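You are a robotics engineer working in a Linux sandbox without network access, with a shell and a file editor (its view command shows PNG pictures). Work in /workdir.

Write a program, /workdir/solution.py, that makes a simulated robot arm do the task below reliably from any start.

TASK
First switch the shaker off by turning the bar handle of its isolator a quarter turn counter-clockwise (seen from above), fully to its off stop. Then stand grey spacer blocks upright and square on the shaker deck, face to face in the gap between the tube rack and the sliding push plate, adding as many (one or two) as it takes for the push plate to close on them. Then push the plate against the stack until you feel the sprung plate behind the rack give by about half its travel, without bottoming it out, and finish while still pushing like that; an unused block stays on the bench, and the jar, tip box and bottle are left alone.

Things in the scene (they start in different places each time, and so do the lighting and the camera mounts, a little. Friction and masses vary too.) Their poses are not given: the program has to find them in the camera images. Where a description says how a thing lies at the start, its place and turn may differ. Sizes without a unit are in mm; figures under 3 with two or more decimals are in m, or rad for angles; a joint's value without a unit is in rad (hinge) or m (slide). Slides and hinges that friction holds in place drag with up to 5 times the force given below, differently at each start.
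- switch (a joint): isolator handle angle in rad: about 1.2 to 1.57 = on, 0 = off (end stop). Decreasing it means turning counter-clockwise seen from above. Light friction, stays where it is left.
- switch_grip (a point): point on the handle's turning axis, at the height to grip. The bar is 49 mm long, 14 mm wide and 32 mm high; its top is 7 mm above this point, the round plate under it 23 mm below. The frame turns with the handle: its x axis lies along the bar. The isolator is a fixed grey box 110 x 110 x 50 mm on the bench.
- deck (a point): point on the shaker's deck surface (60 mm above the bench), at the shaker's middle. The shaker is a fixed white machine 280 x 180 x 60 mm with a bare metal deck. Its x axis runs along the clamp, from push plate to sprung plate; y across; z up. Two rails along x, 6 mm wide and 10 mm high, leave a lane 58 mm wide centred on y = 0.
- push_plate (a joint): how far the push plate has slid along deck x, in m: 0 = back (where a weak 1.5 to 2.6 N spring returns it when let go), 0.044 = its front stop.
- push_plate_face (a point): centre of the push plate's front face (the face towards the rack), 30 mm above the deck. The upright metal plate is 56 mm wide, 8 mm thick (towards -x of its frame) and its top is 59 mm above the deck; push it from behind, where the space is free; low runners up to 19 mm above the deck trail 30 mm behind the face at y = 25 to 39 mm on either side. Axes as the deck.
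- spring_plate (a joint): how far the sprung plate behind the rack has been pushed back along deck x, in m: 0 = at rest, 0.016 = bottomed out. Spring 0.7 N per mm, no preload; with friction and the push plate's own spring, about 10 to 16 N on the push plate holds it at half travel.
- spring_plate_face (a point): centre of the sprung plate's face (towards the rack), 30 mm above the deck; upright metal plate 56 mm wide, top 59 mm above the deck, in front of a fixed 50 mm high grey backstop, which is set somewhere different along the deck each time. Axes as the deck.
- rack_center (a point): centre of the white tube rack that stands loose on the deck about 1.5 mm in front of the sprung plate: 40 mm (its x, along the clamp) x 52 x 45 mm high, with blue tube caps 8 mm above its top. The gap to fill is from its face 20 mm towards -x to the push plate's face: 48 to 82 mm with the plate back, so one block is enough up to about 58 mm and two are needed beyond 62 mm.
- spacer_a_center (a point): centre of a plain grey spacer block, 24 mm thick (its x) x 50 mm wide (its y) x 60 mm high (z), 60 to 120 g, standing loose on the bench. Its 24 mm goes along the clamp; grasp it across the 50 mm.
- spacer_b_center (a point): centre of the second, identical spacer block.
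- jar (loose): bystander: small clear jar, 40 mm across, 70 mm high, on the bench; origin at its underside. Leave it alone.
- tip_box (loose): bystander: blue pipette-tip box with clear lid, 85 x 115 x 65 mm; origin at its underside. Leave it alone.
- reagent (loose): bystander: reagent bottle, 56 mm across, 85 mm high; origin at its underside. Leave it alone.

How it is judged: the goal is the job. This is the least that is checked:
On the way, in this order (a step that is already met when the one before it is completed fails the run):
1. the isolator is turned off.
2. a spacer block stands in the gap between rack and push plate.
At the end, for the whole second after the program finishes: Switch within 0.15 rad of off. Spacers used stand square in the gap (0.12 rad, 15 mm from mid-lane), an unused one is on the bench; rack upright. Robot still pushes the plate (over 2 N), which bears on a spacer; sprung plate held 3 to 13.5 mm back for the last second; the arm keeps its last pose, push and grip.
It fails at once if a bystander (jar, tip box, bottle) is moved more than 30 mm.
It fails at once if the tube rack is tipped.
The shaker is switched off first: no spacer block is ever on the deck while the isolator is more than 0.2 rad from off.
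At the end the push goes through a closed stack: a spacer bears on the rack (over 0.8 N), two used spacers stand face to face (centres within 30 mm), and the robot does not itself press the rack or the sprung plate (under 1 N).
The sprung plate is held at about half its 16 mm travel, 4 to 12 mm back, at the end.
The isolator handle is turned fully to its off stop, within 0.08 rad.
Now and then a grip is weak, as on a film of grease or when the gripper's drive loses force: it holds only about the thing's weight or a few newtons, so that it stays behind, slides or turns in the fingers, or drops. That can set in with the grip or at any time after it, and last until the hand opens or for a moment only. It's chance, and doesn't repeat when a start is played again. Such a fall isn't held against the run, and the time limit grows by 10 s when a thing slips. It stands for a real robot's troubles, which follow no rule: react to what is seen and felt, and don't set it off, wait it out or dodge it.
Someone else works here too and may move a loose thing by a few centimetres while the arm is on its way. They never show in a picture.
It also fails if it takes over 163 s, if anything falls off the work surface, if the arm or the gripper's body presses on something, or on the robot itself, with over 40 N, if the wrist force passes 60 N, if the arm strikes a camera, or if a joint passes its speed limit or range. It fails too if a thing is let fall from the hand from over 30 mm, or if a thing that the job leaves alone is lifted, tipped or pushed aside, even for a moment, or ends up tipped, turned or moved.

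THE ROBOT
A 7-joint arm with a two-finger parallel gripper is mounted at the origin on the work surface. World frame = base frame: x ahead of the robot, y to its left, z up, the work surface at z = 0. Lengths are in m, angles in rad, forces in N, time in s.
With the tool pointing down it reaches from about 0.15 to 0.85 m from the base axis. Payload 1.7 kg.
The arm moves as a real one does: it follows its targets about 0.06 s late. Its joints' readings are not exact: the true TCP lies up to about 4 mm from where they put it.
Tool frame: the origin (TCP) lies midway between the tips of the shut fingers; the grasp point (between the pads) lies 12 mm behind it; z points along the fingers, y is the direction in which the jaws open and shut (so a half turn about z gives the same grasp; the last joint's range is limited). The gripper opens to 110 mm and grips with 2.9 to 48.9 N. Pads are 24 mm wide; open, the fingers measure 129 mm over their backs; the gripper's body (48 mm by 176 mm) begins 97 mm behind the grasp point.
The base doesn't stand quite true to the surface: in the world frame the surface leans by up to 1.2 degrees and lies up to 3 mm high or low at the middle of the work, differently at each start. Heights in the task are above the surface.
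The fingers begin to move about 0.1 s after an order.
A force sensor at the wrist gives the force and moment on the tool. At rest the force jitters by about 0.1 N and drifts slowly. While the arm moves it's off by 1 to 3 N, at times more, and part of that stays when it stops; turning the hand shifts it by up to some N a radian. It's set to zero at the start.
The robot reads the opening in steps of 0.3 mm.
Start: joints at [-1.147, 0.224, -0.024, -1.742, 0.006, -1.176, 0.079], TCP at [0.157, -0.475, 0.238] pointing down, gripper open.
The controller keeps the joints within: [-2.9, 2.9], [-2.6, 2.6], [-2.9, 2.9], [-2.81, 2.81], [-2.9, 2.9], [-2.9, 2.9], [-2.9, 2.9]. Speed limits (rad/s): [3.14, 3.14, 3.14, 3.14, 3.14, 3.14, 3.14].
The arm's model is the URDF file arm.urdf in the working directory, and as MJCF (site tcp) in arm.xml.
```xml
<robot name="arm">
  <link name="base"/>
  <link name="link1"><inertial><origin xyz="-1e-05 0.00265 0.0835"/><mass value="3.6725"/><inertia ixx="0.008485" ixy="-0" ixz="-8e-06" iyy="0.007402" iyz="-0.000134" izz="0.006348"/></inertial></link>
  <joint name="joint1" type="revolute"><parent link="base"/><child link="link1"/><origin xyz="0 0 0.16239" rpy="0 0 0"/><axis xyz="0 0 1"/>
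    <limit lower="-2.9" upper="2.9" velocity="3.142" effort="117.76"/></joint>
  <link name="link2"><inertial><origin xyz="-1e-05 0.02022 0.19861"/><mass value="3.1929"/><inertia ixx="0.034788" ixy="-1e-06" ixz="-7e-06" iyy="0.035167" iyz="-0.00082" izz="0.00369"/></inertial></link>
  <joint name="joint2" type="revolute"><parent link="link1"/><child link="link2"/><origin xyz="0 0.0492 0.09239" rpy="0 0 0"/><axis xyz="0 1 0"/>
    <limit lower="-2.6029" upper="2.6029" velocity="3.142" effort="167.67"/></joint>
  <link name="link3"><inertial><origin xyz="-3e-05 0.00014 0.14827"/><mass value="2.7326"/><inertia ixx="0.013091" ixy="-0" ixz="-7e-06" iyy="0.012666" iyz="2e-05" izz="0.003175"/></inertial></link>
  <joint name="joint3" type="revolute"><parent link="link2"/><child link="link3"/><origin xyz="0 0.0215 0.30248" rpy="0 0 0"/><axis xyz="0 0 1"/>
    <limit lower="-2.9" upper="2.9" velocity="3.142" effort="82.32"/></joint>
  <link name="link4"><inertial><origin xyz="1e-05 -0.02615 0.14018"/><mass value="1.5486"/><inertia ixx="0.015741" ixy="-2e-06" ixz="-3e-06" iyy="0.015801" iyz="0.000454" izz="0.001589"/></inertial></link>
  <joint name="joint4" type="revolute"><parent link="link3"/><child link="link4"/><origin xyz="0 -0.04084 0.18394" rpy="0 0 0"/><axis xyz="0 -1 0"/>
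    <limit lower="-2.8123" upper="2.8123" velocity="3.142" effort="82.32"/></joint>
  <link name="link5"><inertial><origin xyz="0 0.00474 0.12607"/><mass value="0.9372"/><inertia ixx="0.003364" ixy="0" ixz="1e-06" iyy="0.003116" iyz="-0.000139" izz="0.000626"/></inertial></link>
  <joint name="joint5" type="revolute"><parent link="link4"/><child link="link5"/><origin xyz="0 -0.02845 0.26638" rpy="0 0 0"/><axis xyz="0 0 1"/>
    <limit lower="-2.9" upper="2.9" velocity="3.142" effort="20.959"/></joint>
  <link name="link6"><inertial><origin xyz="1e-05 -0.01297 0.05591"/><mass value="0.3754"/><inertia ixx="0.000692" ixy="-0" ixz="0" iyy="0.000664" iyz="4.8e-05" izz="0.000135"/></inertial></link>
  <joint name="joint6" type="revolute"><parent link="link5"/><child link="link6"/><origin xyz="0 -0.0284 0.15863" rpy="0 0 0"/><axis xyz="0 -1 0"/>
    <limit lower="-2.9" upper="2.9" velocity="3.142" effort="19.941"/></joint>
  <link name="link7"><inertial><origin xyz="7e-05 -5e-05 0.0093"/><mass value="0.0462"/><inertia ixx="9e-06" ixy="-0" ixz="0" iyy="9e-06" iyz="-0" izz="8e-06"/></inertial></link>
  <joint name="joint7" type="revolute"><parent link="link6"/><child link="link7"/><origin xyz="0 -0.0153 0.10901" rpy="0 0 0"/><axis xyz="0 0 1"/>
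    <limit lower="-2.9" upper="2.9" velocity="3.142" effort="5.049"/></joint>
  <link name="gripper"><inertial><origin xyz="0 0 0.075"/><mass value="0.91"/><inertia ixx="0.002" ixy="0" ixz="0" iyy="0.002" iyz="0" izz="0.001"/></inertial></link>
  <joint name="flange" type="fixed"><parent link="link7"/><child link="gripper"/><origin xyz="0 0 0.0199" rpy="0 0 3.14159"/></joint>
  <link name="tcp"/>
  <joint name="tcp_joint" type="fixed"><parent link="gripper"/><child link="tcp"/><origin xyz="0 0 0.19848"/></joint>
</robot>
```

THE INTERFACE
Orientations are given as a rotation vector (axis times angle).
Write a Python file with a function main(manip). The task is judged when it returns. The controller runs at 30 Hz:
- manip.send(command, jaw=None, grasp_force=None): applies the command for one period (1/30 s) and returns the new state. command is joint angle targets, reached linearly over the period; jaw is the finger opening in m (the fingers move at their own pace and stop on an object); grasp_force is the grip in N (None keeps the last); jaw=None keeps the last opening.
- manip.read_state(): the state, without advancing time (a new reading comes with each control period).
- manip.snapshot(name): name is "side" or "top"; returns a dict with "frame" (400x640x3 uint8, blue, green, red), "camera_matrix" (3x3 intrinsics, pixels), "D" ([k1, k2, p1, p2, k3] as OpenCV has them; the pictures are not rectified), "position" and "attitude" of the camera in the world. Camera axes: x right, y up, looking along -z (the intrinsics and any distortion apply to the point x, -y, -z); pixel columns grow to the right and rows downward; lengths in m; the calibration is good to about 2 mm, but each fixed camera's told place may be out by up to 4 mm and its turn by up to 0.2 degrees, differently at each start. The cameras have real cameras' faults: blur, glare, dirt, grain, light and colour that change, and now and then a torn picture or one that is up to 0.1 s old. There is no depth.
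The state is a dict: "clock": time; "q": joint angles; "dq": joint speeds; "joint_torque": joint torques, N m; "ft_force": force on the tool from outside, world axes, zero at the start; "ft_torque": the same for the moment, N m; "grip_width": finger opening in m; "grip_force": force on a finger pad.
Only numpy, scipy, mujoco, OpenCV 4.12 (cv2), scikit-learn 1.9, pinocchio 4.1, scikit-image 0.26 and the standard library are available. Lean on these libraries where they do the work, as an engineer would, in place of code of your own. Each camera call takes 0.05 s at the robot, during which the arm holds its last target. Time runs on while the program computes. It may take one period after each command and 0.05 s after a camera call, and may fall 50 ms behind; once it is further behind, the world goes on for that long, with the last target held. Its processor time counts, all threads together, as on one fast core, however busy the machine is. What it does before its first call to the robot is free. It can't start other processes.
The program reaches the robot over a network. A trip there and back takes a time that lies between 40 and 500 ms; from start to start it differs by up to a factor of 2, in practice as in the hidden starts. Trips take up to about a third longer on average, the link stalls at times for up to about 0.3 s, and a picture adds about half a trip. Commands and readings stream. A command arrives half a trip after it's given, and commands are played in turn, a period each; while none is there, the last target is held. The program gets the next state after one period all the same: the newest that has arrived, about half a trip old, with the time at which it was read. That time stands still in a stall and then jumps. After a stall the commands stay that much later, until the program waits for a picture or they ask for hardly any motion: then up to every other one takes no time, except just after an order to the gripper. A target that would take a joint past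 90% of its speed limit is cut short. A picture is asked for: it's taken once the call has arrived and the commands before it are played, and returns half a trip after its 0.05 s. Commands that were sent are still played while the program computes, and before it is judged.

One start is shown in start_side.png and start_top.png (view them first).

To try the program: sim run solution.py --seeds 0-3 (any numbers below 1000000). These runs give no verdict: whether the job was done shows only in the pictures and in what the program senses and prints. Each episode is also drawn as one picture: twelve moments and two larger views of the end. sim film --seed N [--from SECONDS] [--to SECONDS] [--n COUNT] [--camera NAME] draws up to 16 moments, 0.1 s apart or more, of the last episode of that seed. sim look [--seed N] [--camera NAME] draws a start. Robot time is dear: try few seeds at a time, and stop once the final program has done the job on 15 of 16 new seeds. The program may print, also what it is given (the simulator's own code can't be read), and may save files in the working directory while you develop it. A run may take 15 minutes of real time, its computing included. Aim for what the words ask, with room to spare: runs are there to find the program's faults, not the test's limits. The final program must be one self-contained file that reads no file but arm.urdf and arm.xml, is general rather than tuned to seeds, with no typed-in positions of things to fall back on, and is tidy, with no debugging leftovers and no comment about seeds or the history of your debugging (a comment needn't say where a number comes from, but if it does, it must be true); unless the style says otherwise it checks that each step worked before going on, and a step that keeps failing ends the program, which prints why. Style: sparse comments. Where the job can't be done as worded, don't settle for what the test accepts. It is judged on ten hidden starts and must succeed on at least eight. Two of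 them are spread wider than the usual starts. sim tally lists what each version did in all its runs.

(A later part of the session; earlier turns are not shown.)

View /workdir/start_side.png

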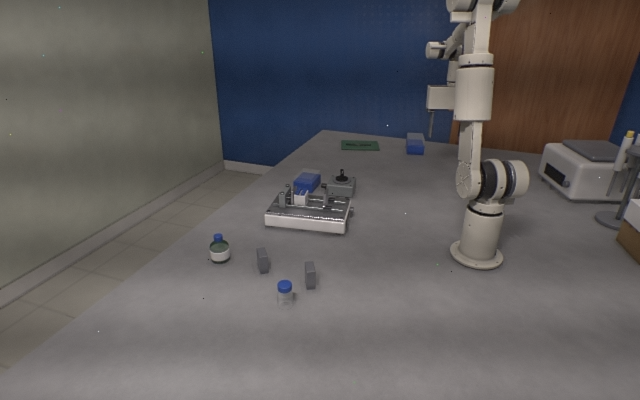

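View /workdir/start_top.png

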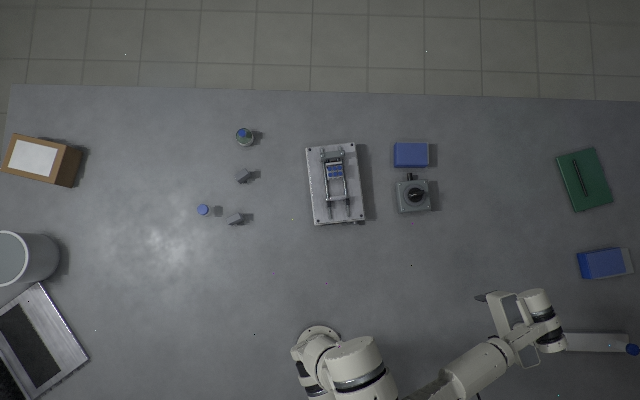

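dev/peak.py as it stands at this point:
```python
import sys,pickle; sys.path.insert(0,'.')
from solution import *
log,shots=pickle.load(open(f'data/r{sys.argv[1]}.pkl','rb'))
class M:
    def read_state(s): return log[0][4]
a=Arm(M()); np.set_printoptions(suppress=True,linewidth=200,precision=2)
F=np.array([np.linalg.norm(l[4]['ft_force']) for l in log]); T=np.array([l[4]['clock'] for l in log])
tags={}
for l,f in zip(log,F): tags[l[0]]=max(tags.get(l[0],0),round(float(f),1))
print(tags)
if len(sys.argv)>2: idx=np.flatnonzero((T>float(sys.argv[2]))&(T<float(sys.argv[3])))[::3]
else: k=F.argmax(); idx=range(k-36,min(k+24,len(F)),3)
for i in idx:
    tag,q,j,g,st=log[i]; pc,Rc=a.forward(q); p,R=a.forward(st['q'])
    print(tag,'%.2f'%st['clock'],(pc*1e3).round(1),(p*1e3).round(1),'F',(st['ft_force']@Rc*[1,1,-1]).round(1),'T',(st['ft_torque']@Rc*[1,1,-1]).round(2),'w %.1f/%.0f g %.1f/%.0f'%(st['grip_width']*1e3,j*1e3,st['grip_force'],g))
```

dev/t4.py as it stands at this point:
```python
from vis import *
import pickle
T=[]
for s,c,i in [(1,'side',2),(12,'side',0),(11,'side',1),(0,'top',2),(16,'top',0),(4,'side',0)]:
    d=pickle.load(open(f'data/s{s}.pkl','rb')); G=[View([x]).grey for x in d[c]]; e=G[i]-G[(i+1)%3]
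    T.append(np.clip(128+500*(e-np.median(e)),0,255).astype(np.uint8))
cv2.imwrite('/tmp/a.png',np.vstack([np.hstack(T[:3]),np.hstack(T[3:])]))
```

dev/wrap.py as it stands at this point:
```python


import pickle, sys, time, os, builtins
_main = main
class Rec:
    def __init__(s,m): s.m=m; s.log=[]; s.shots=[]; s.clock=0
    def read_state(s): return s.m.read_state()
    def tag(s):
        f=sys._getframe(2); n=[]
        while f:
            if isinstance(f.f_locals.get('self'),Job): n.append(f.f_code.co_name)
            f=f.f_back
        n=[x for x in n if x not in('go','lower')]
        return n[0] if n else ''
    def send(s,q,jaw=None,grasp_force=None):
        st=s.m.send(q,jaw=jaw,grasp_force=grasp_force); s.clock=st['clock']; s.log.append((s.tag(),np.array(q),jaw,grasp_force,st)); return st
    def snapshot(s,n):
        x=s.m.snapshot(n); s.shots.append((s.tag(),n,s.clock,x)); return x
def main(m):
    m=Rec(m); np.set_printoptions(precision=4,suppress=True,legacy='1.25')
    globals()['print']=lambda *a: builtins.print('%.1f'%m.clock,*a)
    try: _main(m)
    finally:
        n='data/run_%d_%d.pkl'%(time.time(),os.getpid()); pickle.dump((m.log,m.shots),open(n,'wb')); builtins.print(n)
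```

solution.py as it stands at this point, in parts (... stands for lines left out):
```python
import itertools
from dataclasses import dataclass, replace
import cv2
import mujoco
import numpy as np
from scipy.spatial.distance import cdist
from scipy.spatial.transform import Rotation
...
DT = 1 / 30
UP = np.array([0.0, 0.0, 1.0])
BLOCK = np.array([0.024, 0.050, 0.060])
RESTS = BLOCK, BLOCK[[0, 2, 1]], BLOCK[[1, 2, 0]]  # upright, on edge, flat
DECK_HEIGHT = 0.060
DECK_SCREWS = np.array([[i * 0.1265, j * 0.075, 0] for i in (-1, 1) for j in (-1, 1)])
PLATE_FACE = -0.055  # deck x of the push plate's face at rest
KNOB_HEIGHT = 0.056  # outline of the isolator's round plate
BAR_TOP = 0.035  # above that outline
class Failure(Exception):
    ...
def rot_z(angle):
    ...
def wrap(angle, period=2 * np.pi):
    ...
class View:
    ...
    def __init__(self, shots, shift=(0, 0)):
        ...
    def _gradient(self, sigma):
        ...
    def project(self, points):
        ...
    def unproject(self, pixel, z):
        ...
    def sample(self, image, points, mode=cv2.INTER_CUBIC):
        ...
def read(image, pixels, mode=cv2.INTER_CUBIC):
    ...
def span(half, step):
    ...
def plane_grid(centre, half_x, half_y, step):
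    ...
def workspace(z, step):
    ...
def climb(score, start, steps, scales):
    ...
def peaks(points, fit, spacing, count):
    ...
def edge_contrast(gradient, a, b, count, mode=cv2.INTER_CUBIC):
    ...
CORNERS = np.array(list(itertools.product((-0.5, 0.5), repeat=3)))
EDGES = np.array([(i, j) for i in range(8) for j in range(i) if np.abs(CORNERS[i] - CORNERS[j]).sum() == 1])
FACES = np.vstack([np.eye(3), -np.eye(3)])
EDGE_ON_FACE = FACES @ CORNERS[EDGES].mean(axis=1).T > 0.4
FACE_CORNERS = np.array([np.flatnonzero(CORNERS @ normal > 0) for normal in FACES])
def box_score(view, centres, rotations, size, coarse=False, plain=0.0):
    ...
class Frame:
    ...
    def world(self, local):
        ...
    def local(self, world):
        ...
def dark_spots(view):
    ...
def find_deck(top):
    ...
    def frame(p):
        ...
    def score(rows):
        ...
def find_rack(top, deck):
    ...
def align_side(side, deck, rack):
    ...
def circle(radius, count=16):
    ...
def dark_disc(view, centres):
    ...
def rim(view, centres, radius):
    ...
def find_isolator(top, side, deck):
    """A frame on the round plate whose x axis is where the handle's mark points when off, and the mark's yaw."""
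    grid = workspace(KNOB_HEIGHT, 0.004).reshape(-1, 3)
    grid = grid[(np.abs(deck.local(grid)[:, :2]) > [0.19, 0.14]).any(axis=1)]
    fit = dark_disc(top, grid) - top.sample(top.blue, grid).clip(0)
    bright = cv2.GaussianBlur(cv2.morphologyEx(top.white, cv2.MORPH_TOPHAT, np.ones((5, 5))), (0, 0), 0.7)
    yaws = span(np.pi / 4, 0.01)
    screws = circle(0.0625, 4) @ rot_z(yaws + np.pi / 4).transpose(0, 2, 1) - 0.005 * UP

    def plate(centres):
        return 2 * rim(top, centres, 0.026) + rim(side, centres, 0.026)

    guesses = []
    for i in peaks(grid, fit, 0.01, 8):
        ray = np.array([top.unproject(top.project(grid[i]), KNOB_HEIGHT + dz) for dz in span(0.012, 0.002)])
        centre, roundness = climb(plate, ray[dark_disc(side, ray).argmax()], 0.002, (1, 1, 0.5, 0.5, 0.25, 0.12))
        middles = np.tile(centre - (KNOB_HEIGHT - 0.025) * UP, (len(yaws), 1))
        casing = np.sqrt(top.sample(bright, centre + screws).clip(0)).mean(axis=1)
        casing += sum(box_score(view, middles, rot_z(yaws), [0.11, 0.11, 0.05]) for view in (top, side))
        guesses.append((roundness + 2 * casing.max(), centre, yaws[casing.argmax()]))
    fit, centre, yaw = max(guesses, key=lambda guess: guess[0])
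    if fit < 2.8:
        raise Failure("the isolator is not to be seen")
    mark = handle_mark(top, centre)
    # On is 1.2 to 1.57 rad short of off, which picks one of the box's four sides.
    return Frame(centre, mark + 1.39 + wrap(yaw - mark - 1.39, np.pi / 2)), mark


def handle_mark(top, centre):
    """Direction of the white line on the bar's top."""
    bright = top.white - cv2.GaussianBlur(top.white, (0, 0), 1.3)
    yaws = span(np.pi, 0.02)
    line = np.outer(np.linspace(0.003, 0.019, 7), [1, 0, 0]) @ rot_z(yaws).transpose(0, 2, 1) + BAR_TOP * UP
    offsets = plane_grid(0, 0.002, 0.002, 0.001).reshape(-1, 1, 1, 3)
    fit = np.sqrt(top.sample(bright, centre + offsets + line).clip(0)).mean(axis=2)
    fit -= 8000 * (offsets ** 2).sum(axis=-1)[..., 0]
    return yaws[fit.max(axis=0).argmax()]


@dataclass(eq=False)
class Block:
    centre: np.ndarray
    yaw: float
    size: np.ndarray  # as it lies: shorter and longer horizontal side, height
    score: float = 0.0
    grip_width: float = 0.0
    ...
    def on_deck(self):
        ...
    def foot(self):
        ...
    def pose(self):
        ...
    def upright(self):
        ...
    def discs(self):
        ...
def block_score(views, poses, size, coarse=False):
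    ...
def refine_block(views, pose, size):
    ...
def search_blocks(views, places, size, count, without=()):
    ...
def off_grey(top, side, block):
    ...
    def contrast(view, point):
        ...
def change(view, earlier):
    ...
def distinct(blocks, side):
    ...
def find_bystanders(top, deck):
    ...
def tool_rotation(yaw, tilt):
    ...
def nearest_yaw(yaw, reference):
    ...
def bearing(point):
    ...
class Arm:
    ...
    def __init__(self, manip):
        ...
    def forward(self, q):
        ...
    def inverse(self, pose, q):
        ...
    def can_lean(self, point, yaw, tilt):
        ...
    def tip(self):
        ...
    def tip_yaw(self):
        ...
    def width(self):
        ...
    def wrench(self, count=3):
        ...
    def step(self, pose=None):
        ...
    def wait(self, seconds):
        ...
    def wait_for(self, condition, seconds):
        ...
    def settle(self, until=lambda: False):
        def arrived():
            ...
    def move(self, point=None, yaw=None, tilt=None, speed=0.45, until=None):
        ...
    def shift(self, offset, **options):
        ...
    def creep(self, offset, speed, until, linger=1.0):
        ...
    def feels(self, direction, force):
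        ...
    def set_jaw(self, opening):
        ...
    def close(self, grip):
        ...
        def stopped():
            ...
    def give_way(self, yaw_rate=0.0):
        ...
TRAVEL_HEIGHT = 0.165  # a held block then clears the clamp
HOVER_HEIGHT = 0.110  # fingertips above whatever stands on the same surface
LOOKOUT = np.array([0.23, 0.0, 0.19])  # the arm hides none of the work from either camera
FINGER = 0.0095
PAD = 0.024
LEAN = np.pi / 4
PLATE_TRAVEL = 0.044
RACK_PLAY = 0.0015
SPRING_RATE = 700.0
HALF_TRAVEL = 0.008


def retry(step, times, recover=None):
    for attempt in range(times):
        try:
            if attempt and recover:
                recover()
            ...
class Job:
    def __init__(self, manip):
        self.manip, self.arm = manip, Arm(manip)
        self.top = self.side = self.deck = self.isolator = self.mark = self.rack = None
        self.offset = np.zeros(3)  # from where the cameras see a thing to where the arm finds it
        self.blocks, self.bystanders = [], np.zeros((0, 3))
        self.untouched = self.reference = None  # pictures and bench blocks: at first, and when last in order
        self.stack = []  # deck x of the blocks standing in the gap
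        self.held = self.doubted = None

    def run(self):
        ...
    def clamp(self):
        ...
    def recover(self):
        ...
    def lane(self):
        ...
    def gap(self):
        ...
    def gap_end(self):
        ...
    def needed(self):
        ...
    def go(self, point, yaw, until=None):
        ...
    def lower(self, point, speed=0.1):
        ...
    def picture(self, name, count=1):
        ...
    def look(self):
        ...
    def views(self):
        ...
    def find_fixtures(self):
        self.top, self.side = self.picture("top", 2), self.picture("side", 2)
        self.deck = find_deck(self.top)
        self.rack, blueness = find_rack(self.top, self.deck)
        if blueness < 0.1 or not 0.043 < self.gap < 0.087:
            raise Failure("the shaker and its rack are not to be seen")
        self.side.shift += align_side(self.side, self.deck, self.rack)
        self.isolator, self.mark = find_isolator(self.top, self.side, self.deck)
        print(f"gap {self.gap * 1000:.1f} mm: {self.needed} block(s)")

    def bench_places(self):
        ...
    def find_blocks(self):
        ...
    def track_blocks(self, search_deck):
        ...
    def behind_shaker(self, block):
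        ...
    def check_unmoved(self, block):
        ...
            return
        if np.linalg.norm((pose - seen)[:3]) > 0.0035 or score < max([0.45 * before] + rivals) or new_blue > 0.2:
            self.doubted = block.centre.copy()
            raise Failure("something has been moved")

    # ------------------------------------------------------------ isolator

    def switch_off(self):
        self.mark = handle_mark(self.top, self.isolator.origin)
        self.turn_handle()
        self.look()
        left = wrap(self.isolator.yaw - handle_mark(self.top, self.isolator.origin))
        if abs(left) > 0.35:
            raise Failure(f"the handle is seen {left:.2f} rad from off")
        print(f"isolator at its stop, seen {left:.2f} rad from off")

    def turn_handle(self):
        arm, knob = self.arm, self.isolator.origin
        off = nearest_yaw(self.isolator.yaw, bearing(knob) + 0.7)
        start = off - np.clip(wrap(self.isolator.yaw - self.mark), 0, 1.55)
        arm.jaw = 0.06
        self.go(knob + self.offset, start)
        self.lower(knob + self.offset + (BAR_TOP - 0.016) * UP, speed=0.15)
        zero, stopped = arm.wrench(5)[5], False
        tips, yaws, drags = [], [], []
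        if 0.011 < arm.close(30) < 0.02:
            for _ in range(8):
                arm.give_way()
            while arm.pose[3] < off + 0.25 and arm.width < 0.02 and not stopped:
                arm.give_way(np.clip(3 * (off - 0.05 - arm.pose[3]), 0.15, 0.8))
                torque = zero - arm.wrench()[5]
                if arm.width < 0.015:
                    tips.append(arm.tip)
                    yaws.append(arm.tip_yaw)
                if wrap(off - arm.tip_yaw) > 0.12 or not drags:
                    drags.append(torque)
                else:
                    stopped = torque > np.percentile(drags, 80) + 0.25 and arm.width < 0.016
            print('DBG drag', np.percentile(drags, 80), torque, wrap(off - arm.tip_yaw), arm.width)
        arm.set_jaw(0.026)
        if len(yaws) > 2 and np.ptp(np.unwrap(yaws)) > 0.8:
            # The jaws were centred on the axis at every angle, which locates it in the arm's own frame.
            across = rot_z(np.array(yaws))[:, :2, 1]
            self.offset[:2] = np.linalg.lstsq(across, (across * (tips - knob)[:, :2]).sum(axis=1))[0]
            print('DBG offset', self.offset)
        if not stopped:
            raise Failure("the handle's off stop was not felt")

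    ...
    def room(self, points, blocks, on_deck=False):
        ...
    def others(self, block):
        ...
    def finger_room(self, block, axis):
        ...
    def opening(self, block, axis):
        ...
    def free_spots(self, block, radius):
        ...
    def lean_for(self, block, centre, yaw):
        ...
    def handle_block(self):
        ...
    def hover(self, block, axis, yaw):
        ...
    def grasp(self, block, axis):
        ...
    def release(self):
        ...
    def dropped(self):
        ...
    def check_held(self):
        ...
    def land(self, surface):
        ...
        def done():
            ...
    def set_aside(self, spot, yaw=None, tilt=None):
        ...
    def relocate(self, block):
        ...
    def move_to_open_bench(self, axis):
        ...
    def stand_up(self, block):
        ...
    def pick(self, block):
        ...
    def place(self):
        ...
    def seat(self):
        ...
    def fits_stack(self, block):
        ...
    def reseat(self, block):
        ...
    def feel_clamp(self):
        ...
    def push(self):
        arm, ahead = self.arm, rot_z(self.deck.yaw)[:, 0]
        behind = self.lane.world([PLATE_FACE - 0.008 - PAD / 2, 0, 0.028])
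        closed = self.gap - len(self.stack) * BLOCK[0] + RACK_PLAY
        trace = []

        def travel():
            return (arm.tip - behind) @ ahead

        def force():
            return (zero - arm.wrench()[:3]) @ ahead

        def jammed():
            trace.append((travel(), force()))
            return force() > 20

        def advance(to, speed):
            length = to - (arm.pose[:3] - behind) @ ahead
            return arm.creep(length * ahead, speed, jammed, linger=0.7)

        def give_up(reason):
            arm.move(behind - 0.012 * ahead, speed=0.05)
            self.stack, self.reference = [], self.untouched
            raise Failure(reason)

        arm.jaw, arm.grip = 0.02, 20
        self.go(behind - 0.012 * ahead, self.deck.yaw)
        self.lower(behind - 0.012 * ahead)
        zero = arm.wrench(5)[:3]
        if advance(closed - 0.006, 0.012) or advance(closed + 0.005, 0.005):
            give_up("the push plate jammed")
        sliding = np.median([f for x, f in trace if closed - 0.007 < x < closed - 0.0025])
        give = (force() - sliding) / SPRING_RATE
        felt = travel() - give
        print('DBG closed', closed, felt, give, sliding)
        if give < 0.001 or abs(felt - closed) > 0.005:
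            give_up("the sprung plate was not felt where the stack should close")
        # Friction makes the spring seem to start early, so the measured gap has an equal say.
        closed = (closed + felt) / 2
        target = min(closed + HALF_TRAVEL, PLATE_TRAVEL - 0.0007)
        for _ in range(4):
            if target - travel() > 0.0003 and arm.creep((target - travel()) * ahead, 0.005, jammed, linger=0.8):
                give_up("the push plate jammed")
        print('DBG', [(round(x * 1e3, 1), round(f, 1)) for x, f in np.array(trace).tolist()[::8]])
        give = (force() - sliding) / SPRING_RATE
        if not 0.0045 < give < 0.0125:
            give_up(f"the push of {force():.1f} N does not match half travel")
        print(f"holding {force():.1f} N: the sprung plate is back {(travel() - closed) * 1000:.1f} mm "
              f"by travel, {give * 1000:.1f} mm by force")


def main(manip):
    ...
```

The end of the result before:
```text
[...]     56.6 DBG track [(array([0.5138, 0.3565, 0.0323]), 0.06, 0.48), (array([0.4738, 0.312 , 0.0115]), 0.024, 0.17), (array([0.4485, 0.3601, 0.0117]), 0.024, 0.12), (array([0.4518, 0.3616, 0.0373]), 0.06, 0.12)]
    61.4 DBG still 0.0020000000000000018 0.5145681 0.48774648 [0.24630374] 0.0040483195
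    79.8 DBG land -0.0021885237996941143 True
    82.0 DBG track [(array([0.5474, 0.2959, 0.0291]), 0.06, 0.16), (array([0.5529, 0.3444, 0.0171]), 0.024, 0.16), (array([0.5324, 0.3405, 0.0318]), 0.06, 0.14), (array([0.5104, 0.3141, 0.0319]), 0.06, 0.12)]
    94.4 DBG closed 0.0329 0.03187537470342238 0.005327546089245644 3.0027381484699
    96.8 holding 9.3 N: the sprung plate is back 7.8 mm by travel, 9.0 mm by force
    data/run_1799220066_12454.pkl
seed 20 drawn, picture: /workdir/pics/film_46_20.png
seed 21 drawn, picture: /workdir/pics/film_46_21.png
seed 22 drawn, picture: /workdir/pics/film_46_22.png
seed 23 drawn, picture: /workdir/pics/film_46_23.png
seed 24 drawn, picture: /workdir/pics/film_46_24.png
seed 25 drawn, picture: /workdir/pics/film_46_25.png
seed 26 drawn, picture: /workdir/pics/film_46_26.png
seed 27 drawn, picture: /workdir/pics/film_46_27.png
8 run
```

```bash
cd /workdir; grep -A22 "^seed 21: " /tmp/o.txt | grep "DBG \["; python dev/peak.py 20 | cut -c1-150; cat > dev/t10.py <<'E'
import sys; sys.path.insert(0,'.')
from solution import *
import pickle
log,shots=pickle.load(open('data/r20.pkl','rb')); top=View([x[3] for x in shots[:2]]); deck=find_deck(top); side=View([shots[2][3]]); side.shift+=align_side(side,deck,find_rack(top,deck)[0]); iso,m=find_isolator(top,side,deck); print(iso,m)
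T=[]
for k in (0,4,7,10):
    v=View([x[3] for x in shots[k:k+2]]); X,Y=np.meshgrid(span(.08,.0004),-span(.08,.0004)); a=np.exp(v.sample(v.grey,iso.origin+np.stack([X,Y,X*0+.035],-1))); T.append((255*(a-a.min())/np.ptp(a)).astype(np.uint8)); print(handle_mark(v,iso.origin))
cv2.imwrite('/tmp/a.png',np.hstack(T))
E
python dev/t10.py
```

View /tmp/a.png

```text
    88.2 DBG [(-12.2, 0.0), (-12.2, 0.0), (-12.2, 0.1), (-9.1, 0.2), (-5.8, 0.2), (-2.5, 0.1), (0.2, 2.0), (3.6, 2.1), (6.9, 2.1), (10.1, 2.2), (13.3, 2.3), (16.5, 2.5), (18.9, 2.5), (18.9, 2.5), (18.9, 2.5), (19.2, 2.7), (21.0, 2.9), (22.3, 2.6), (23.7, 2.9), (24.7, 4.3), (25.9, 5.1), (26.9, 6.2), (27.9, 7.1), (28.7, 7.6), (28.7, 7.5), (28.7, 7.6), (29.4, 8.0), (30.4, 8.7), (30.6, 8.9), (30.6, 8.9), (30.6, 8.9), (31.0, 9.1)]
{'turn_handle': 9.4, 'look': 56.4}
turn_handle 21.90 [ 427.9 -365.8   79.7] [ 427.7 -365.7   79.6] F [-0.8  0.8 -1.4] T [-0.21 -0.09 -0.08] w 49.3/26 g 29.9/30
turn_handle 22.01 [ 427.9 -365.8   79.7] [ 427.7 -365.7   79.6] F [-0.6  0.7 -1.4] T [-0.2  -0.1  -0.06] w 49.3/26 g 29.9/30
turn_handle 22.10 [ 427.9 -365.8   79.7] [ 427.7 -365.7   79.6] F [-0.8  0.7 -1.5] T [-0.2  -0.09 -0.07] w 49.3/26 g 29.9/30
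turn_handle 22.21 [ 427.9 -365.8   79.7] [ 427.7 -365.7   79.6] F [-0.7  0.7 -1.4] T [-0.2  -0.1  -0.08] w 49.3/26 g 29.9/30
turn_handle 22.31 [ 427.9 -365.8   79.7] [ 427.7 -365.7   79.6] F [-0.8  0.6 -1.5] T [-0.21 -0.09 -0.07] w 49.3/26 g 29.9/30
turn_handle 22.40 [ 427.9 -365.8   79.7] [ 427.7 -365.7   79.6] F [-0.7  0.7 -1.4] T [-0.2  -0.09 -0.08] w 49.3/26 g 29.9/30
turn_handle 22.51 [ 427.9 -365.8   79.7] [ 427.7 -365.7   79.6] F [-0.7  0.8 -1.5] T [-0.21 -0.1  -0.07] w 49.3/26 g 29.9/30
look 22.61 [ 427.8 -365.8   86.1] [ 427.7 -365.7   79.6] F [-0.8  0.7 -1.4] T [-0.2  -0.11 -0.07] w 49.3/26 g 29.9/30
look 22.71 [ 427.9 -365.8  101.8] [ 427.7 -365.7   79.6] F [-0.7  0.7 -1.4] T [-0.21 -0.1  -0.08] w 49.3/26 g 29.9/30
look 22.81 [ 427.9 -365.8  122.4] [ 427.7 -365.7   79.6] F [-0.7  0.7 -1.5] T [-0.21 -0.1  -0.09] w 49.3/26 g 29.9/30
look 22.90 [ 427.9 -365.8  142.9] [ 427.7 -365.7   79.6] F [-0.7  0.7 -1.4] T [-0.21 -0.1  -0.07] w 49.3/26 g 29.9/30
look 23.01 [ 427.8 -365.8  158.7] [ 427.6 -365.6   79.8] F [  3.3  -2.4 -22.5] T [ 0.56  0.82 -0.09] w 49.3/26 g 29.9/30
look 23.11 [ 427.9 -365.8  165. ] [ 427.4 -364.4   83.2] F [  8.2 -15.4 -53.6] T [ 2.93  1.64 -0.16] w 49.3/26 g 29.6/30
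look 23.20 [ 425.  -360.5  165.4] [ 427.3 -361.9   97.5] F [  4.4 -12.3 -51.7] T [ 2.45  0.74 -0.04] w 48.8/26 g 29.5/30
look 23.30 [ 416.9 -345.6  166.4] [ 427.7 -364.2  125.7] F [-0.  -0.8 -1.1] T [-0.06  0.   -0.01] w 29.7/26 g 0.0/30
look 23.41 [ 404.5 -322.6  168. ] [ 429.7 -366.2  151.1] F [-0.5 -0.5  0.7] T [ 0.01 -0.   -0.01] w 26.3/26 g 0.0/30
look 23.51 [ 388.6 -293.3  170. ] [ 429.7 -366.2  164.5] F [-0.2 -0.4  1.3] T [ 0.01 -0.   -0.01] w 26.0/26 g 0.0/30
look 23.59 [ 370.2 -259.2  172.3] [ 429.4 -366.1  167.2] F [ 1.2 -0.7  0.6] T [ 0.03  0.1  -0.02] w 26.0/26 g 0.0/30
look 23.71 [ 350.  -221.9  174.8] [ 423.1 -357.1  165.4] F [-0.7  2.2  0.4] T [ 0.01  0.09 -0.03] w 26.0/26 g 0.0/30
look 23.81 [ 328.9 -182.9  177.5] [ 412.8 -338.8  165.9] F [0.5 1.3 0.2] T [-0.02  0.06 -0.01] w 26.0/26 g 0.0/30
Frame(origin=array([ 0.42825706, -0.37053168,  0.06074   ]), yaw=np.float64(-0.11999999999999988)) -1.78
-1.78
3.06
3.04
3.06
```

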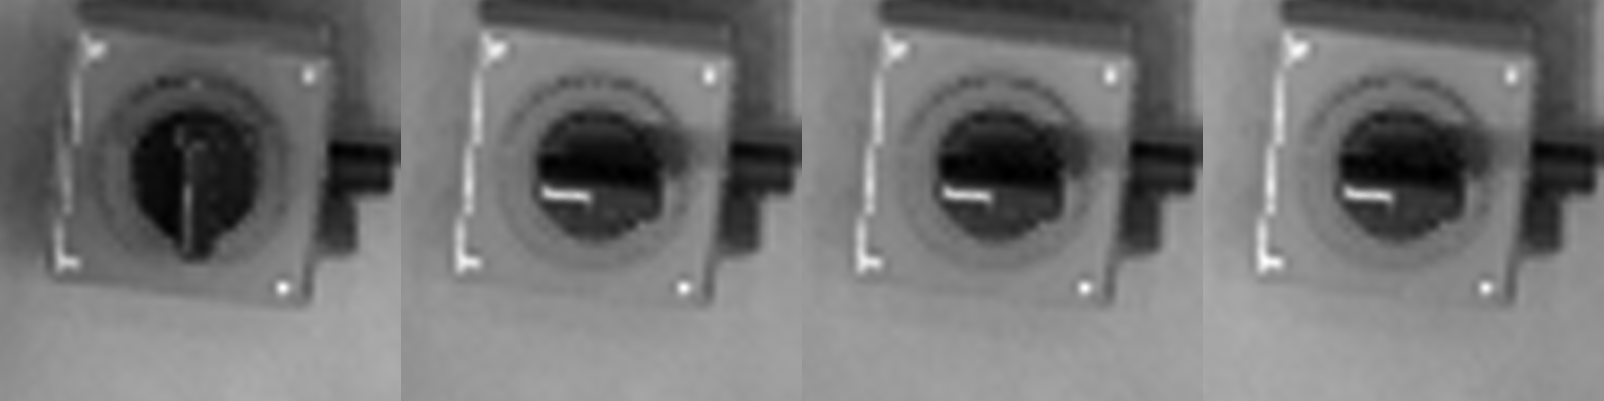

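```bash
cd /workdir; python - <<'E'
s=open('solution.py').read()
def rep(a,b):
    global s
    assert a in s,a
    s=s.replace(a,b)
a=s.index("def handle_mark"); b=s.index("@dataclass(eq=False)")
s=s[:a]+'''def bar_yaw(top, side, centre):
    """Direction of the handle's bar, give or take a half turn, from its outline and the bright line on top."""
    yaws = span(np.pi / 2, 0.02)
    bright = top.white - cv2.GaussianBlur(top.white, (0, 0), 1.3)
    line = np.outer(span(0.019, 0.003), [1, 0, 0]) @ rot_z(yaws).transpose(0, 2, 1) + BAR_TOP * UP
    fits = []
    for offset in plane_grid(0, 0.0015, 0.0015, 0.0015).reshape(-1, 3):
        middles = np.tile(centre + offset + (BAR_TOP - 0.015) * UP, (len(yaws), 1))
        fits.append([np.sqrt(top.sample(bright, centre + offset + line).clip(0)).mean(axis=1)]
                    + [box_score(view, middles, rot_z(yaws), [0.049, 0.014, 0.030]) for view in (top, side)])
    return yaws[np.max(fits, axis=0).sum(axis=0).argmax()]


'''+s[b:]
rep('''    mark = handle_mark(top, centre)
    # On is 1.2 to 1.57 rad short of off, which picks one of the box's four sides.
    return Frame(centre, mark + 1.39 + wrap(yaw - mark - 1.39, np.pi / 2)), mark
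''','''    # On is 1.2 to 1.57 rad short of off, which tells the box's two axes apart.
    off = bar_yaw(top, side, centre) + 1.39
    return Frame(centre, off + wrap(yaw - off, np.pi / 2))
''')
rep('''"""A frame on the round plate whose x axis is where the handle's mark points when off, and the mark's yaw."""''','''"""A frame on the round plate whose x axis lies as the bar will when off."""''')
rep("self.isolator = self.mark = self.rack","self.isolator = self.rack")
rep("self.isolator, self.mark = find_isolator","self.isolator = find_isolator")
rep('''    def switch_off(self):
        self.mark = handle_mark(self.top, self.isolator.origin)
        self.turn_handle()
        self.look()
        left = wrap(self.isolator.yaw - handle_mark(self.top, self.isolator.origin))
''','''    def handle_angle(self):
        return 0.7 + wrap(self.isolator.yaw - bar_yaw(self.top, self.side, self.isolator.origin) - 0.7, np.pi)

    def switch_off(self):
        self.turn_handle()
        self.look()
        left = self.handle_angle()
''')
rep("np.clip(wrap(self.isolator.yaw - self.mark), 0, 1.55)","np.clip(self.handle_angle(), 0.1, 1.55)")
rep("arm.set_jaw(0.026)","arm.set_jaw(arm.width + 0.012)")
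rep('''        give = (force() - sliding) / SPRING_RATE
        felt = travel() - give
        print('DBG closed', closed, felt, give, sliding)
        if give < 0.001 or''','''
        def give():
            return (force() - sliding - RACK_DRAG) / SPRING_RATE

        felt = travel() - give()
        print('DBG closed', closed, felt, give(), sliding)
        if give() < 0.0005 or''')
rep("# Friction makes the spring seem to start early, so the measured gap has an equal say.","# Friction blurs where the spring starts, so the measured gap has an equal say.")
rep('''        give = (force() - sliding) / SPRING_RATE
        if not 0.0045 < give < 0.0125:''','''        if not 0.004 < give() < 0.012:''')
rep("{give * 1000:.1f}","{give() * 1000:.1f}")
rep("SPRING_RATE = 700.0\n","SPRING_RATE = 700.0\nRACK_DRAG = 0.7\n")
open('solution.py','w').write(s)
s=open('dev/wrap.py').read()
s=s.replace("    try: _main(m)\n","    try: _main(m); m.snapshot('side'); m.snapshot('top')\n")
open('dev/wrap.py','w').write(s)
E
cat > dev/t11.py <<'E'
import sys,glob; sys.path.insert(0,'.')
from solution import *
import solution,pickle
solution.print=lambda *a:0
q0=np.array([-1.147, 0.224, -0.024, -1.742, 0.006, -1.176, 0.079])
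class M:
    def __init__(s,d): s.d={k:list(v) for k,v in d.items()}
    def read_state(s): return dict(q=q0,grip_width=.11)
    def snapshot(s,n): return s.d[n].pop(0)
o=[]
for s in range(20):
    j=Job(M(pickle.load(open(f'data/s{s}.pkl','rb')))); j.find_fixtures(); o.append((round(j.handle_angle(),2),round(wrap(j.isolator.yaw,np.pi),1)))
print([(float(a),float(b)) for a,b in o])
for f in sorted(glob.glob('data/r[0-9]*.pkl')):
    log,shots=pickle.load(open(f,'rb')); d={c:[x[3] for x in shots if x[1]==c] for c in('top','side')}
    if shots[3][1]!='side': d['side'].insert(0,d['side'][0])
    j=Job(M(d)); j.find_fixtures(); a=j.handle_angle(); j.go=lambda *a:0; j.look(); print(f,'%.2f %.2f'%(a,j.handle_angle()),end='; ')
E
python dev/t11.py
```

```text
[(1.49, -0.6), (1.32, 0.5), (1.48, 0.0), (1.37, 0.4), (1.45, -0.4), (1.38, 0.0), (1.23, -0.1), (1.6, -0.0), (1.41, -0.4), (1.47, 0.6), (1.28, 0.4), (1.42, 0.3), (1.37, 0.1), (1.46, -0.1), (1.19, -0.4), (1.42, 0.7), (1.51, 0.2), (1.56, -1.0), (1.44, -0.9), (1.41, 0.1)]
data/r0.pkl 1.52 0.04; data/r1.pkl 1.32 0.00; data/r10.pkl 1.25 0.01; data/r12.pkl 1.35 -0.01; data/r14.pkl 1.22 -0.08; data/r17.pkl 1.51 0.07; data/r2.pkl 1.54 -0.22; data/r20.pkl 1.30 -0.06; data/r21.pkl 1.39 -0.05; data/r22.pkl 1.42 -0.06; data/r23.pkl 1.44 -0.10; data/r24.pkl 1.28 0.08; data/r25.pkl 1.50 -0.02; data/r26.pkl 1.39 -0.05; data/r27.pkl 1.45 -0.03; data/r3.pkl 1.38 0.04; data/r6.pkl 1.22 -0.06; data/r8.pkl 1.43 -0.03; data/r9.pkl 1.43 0.01;
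```

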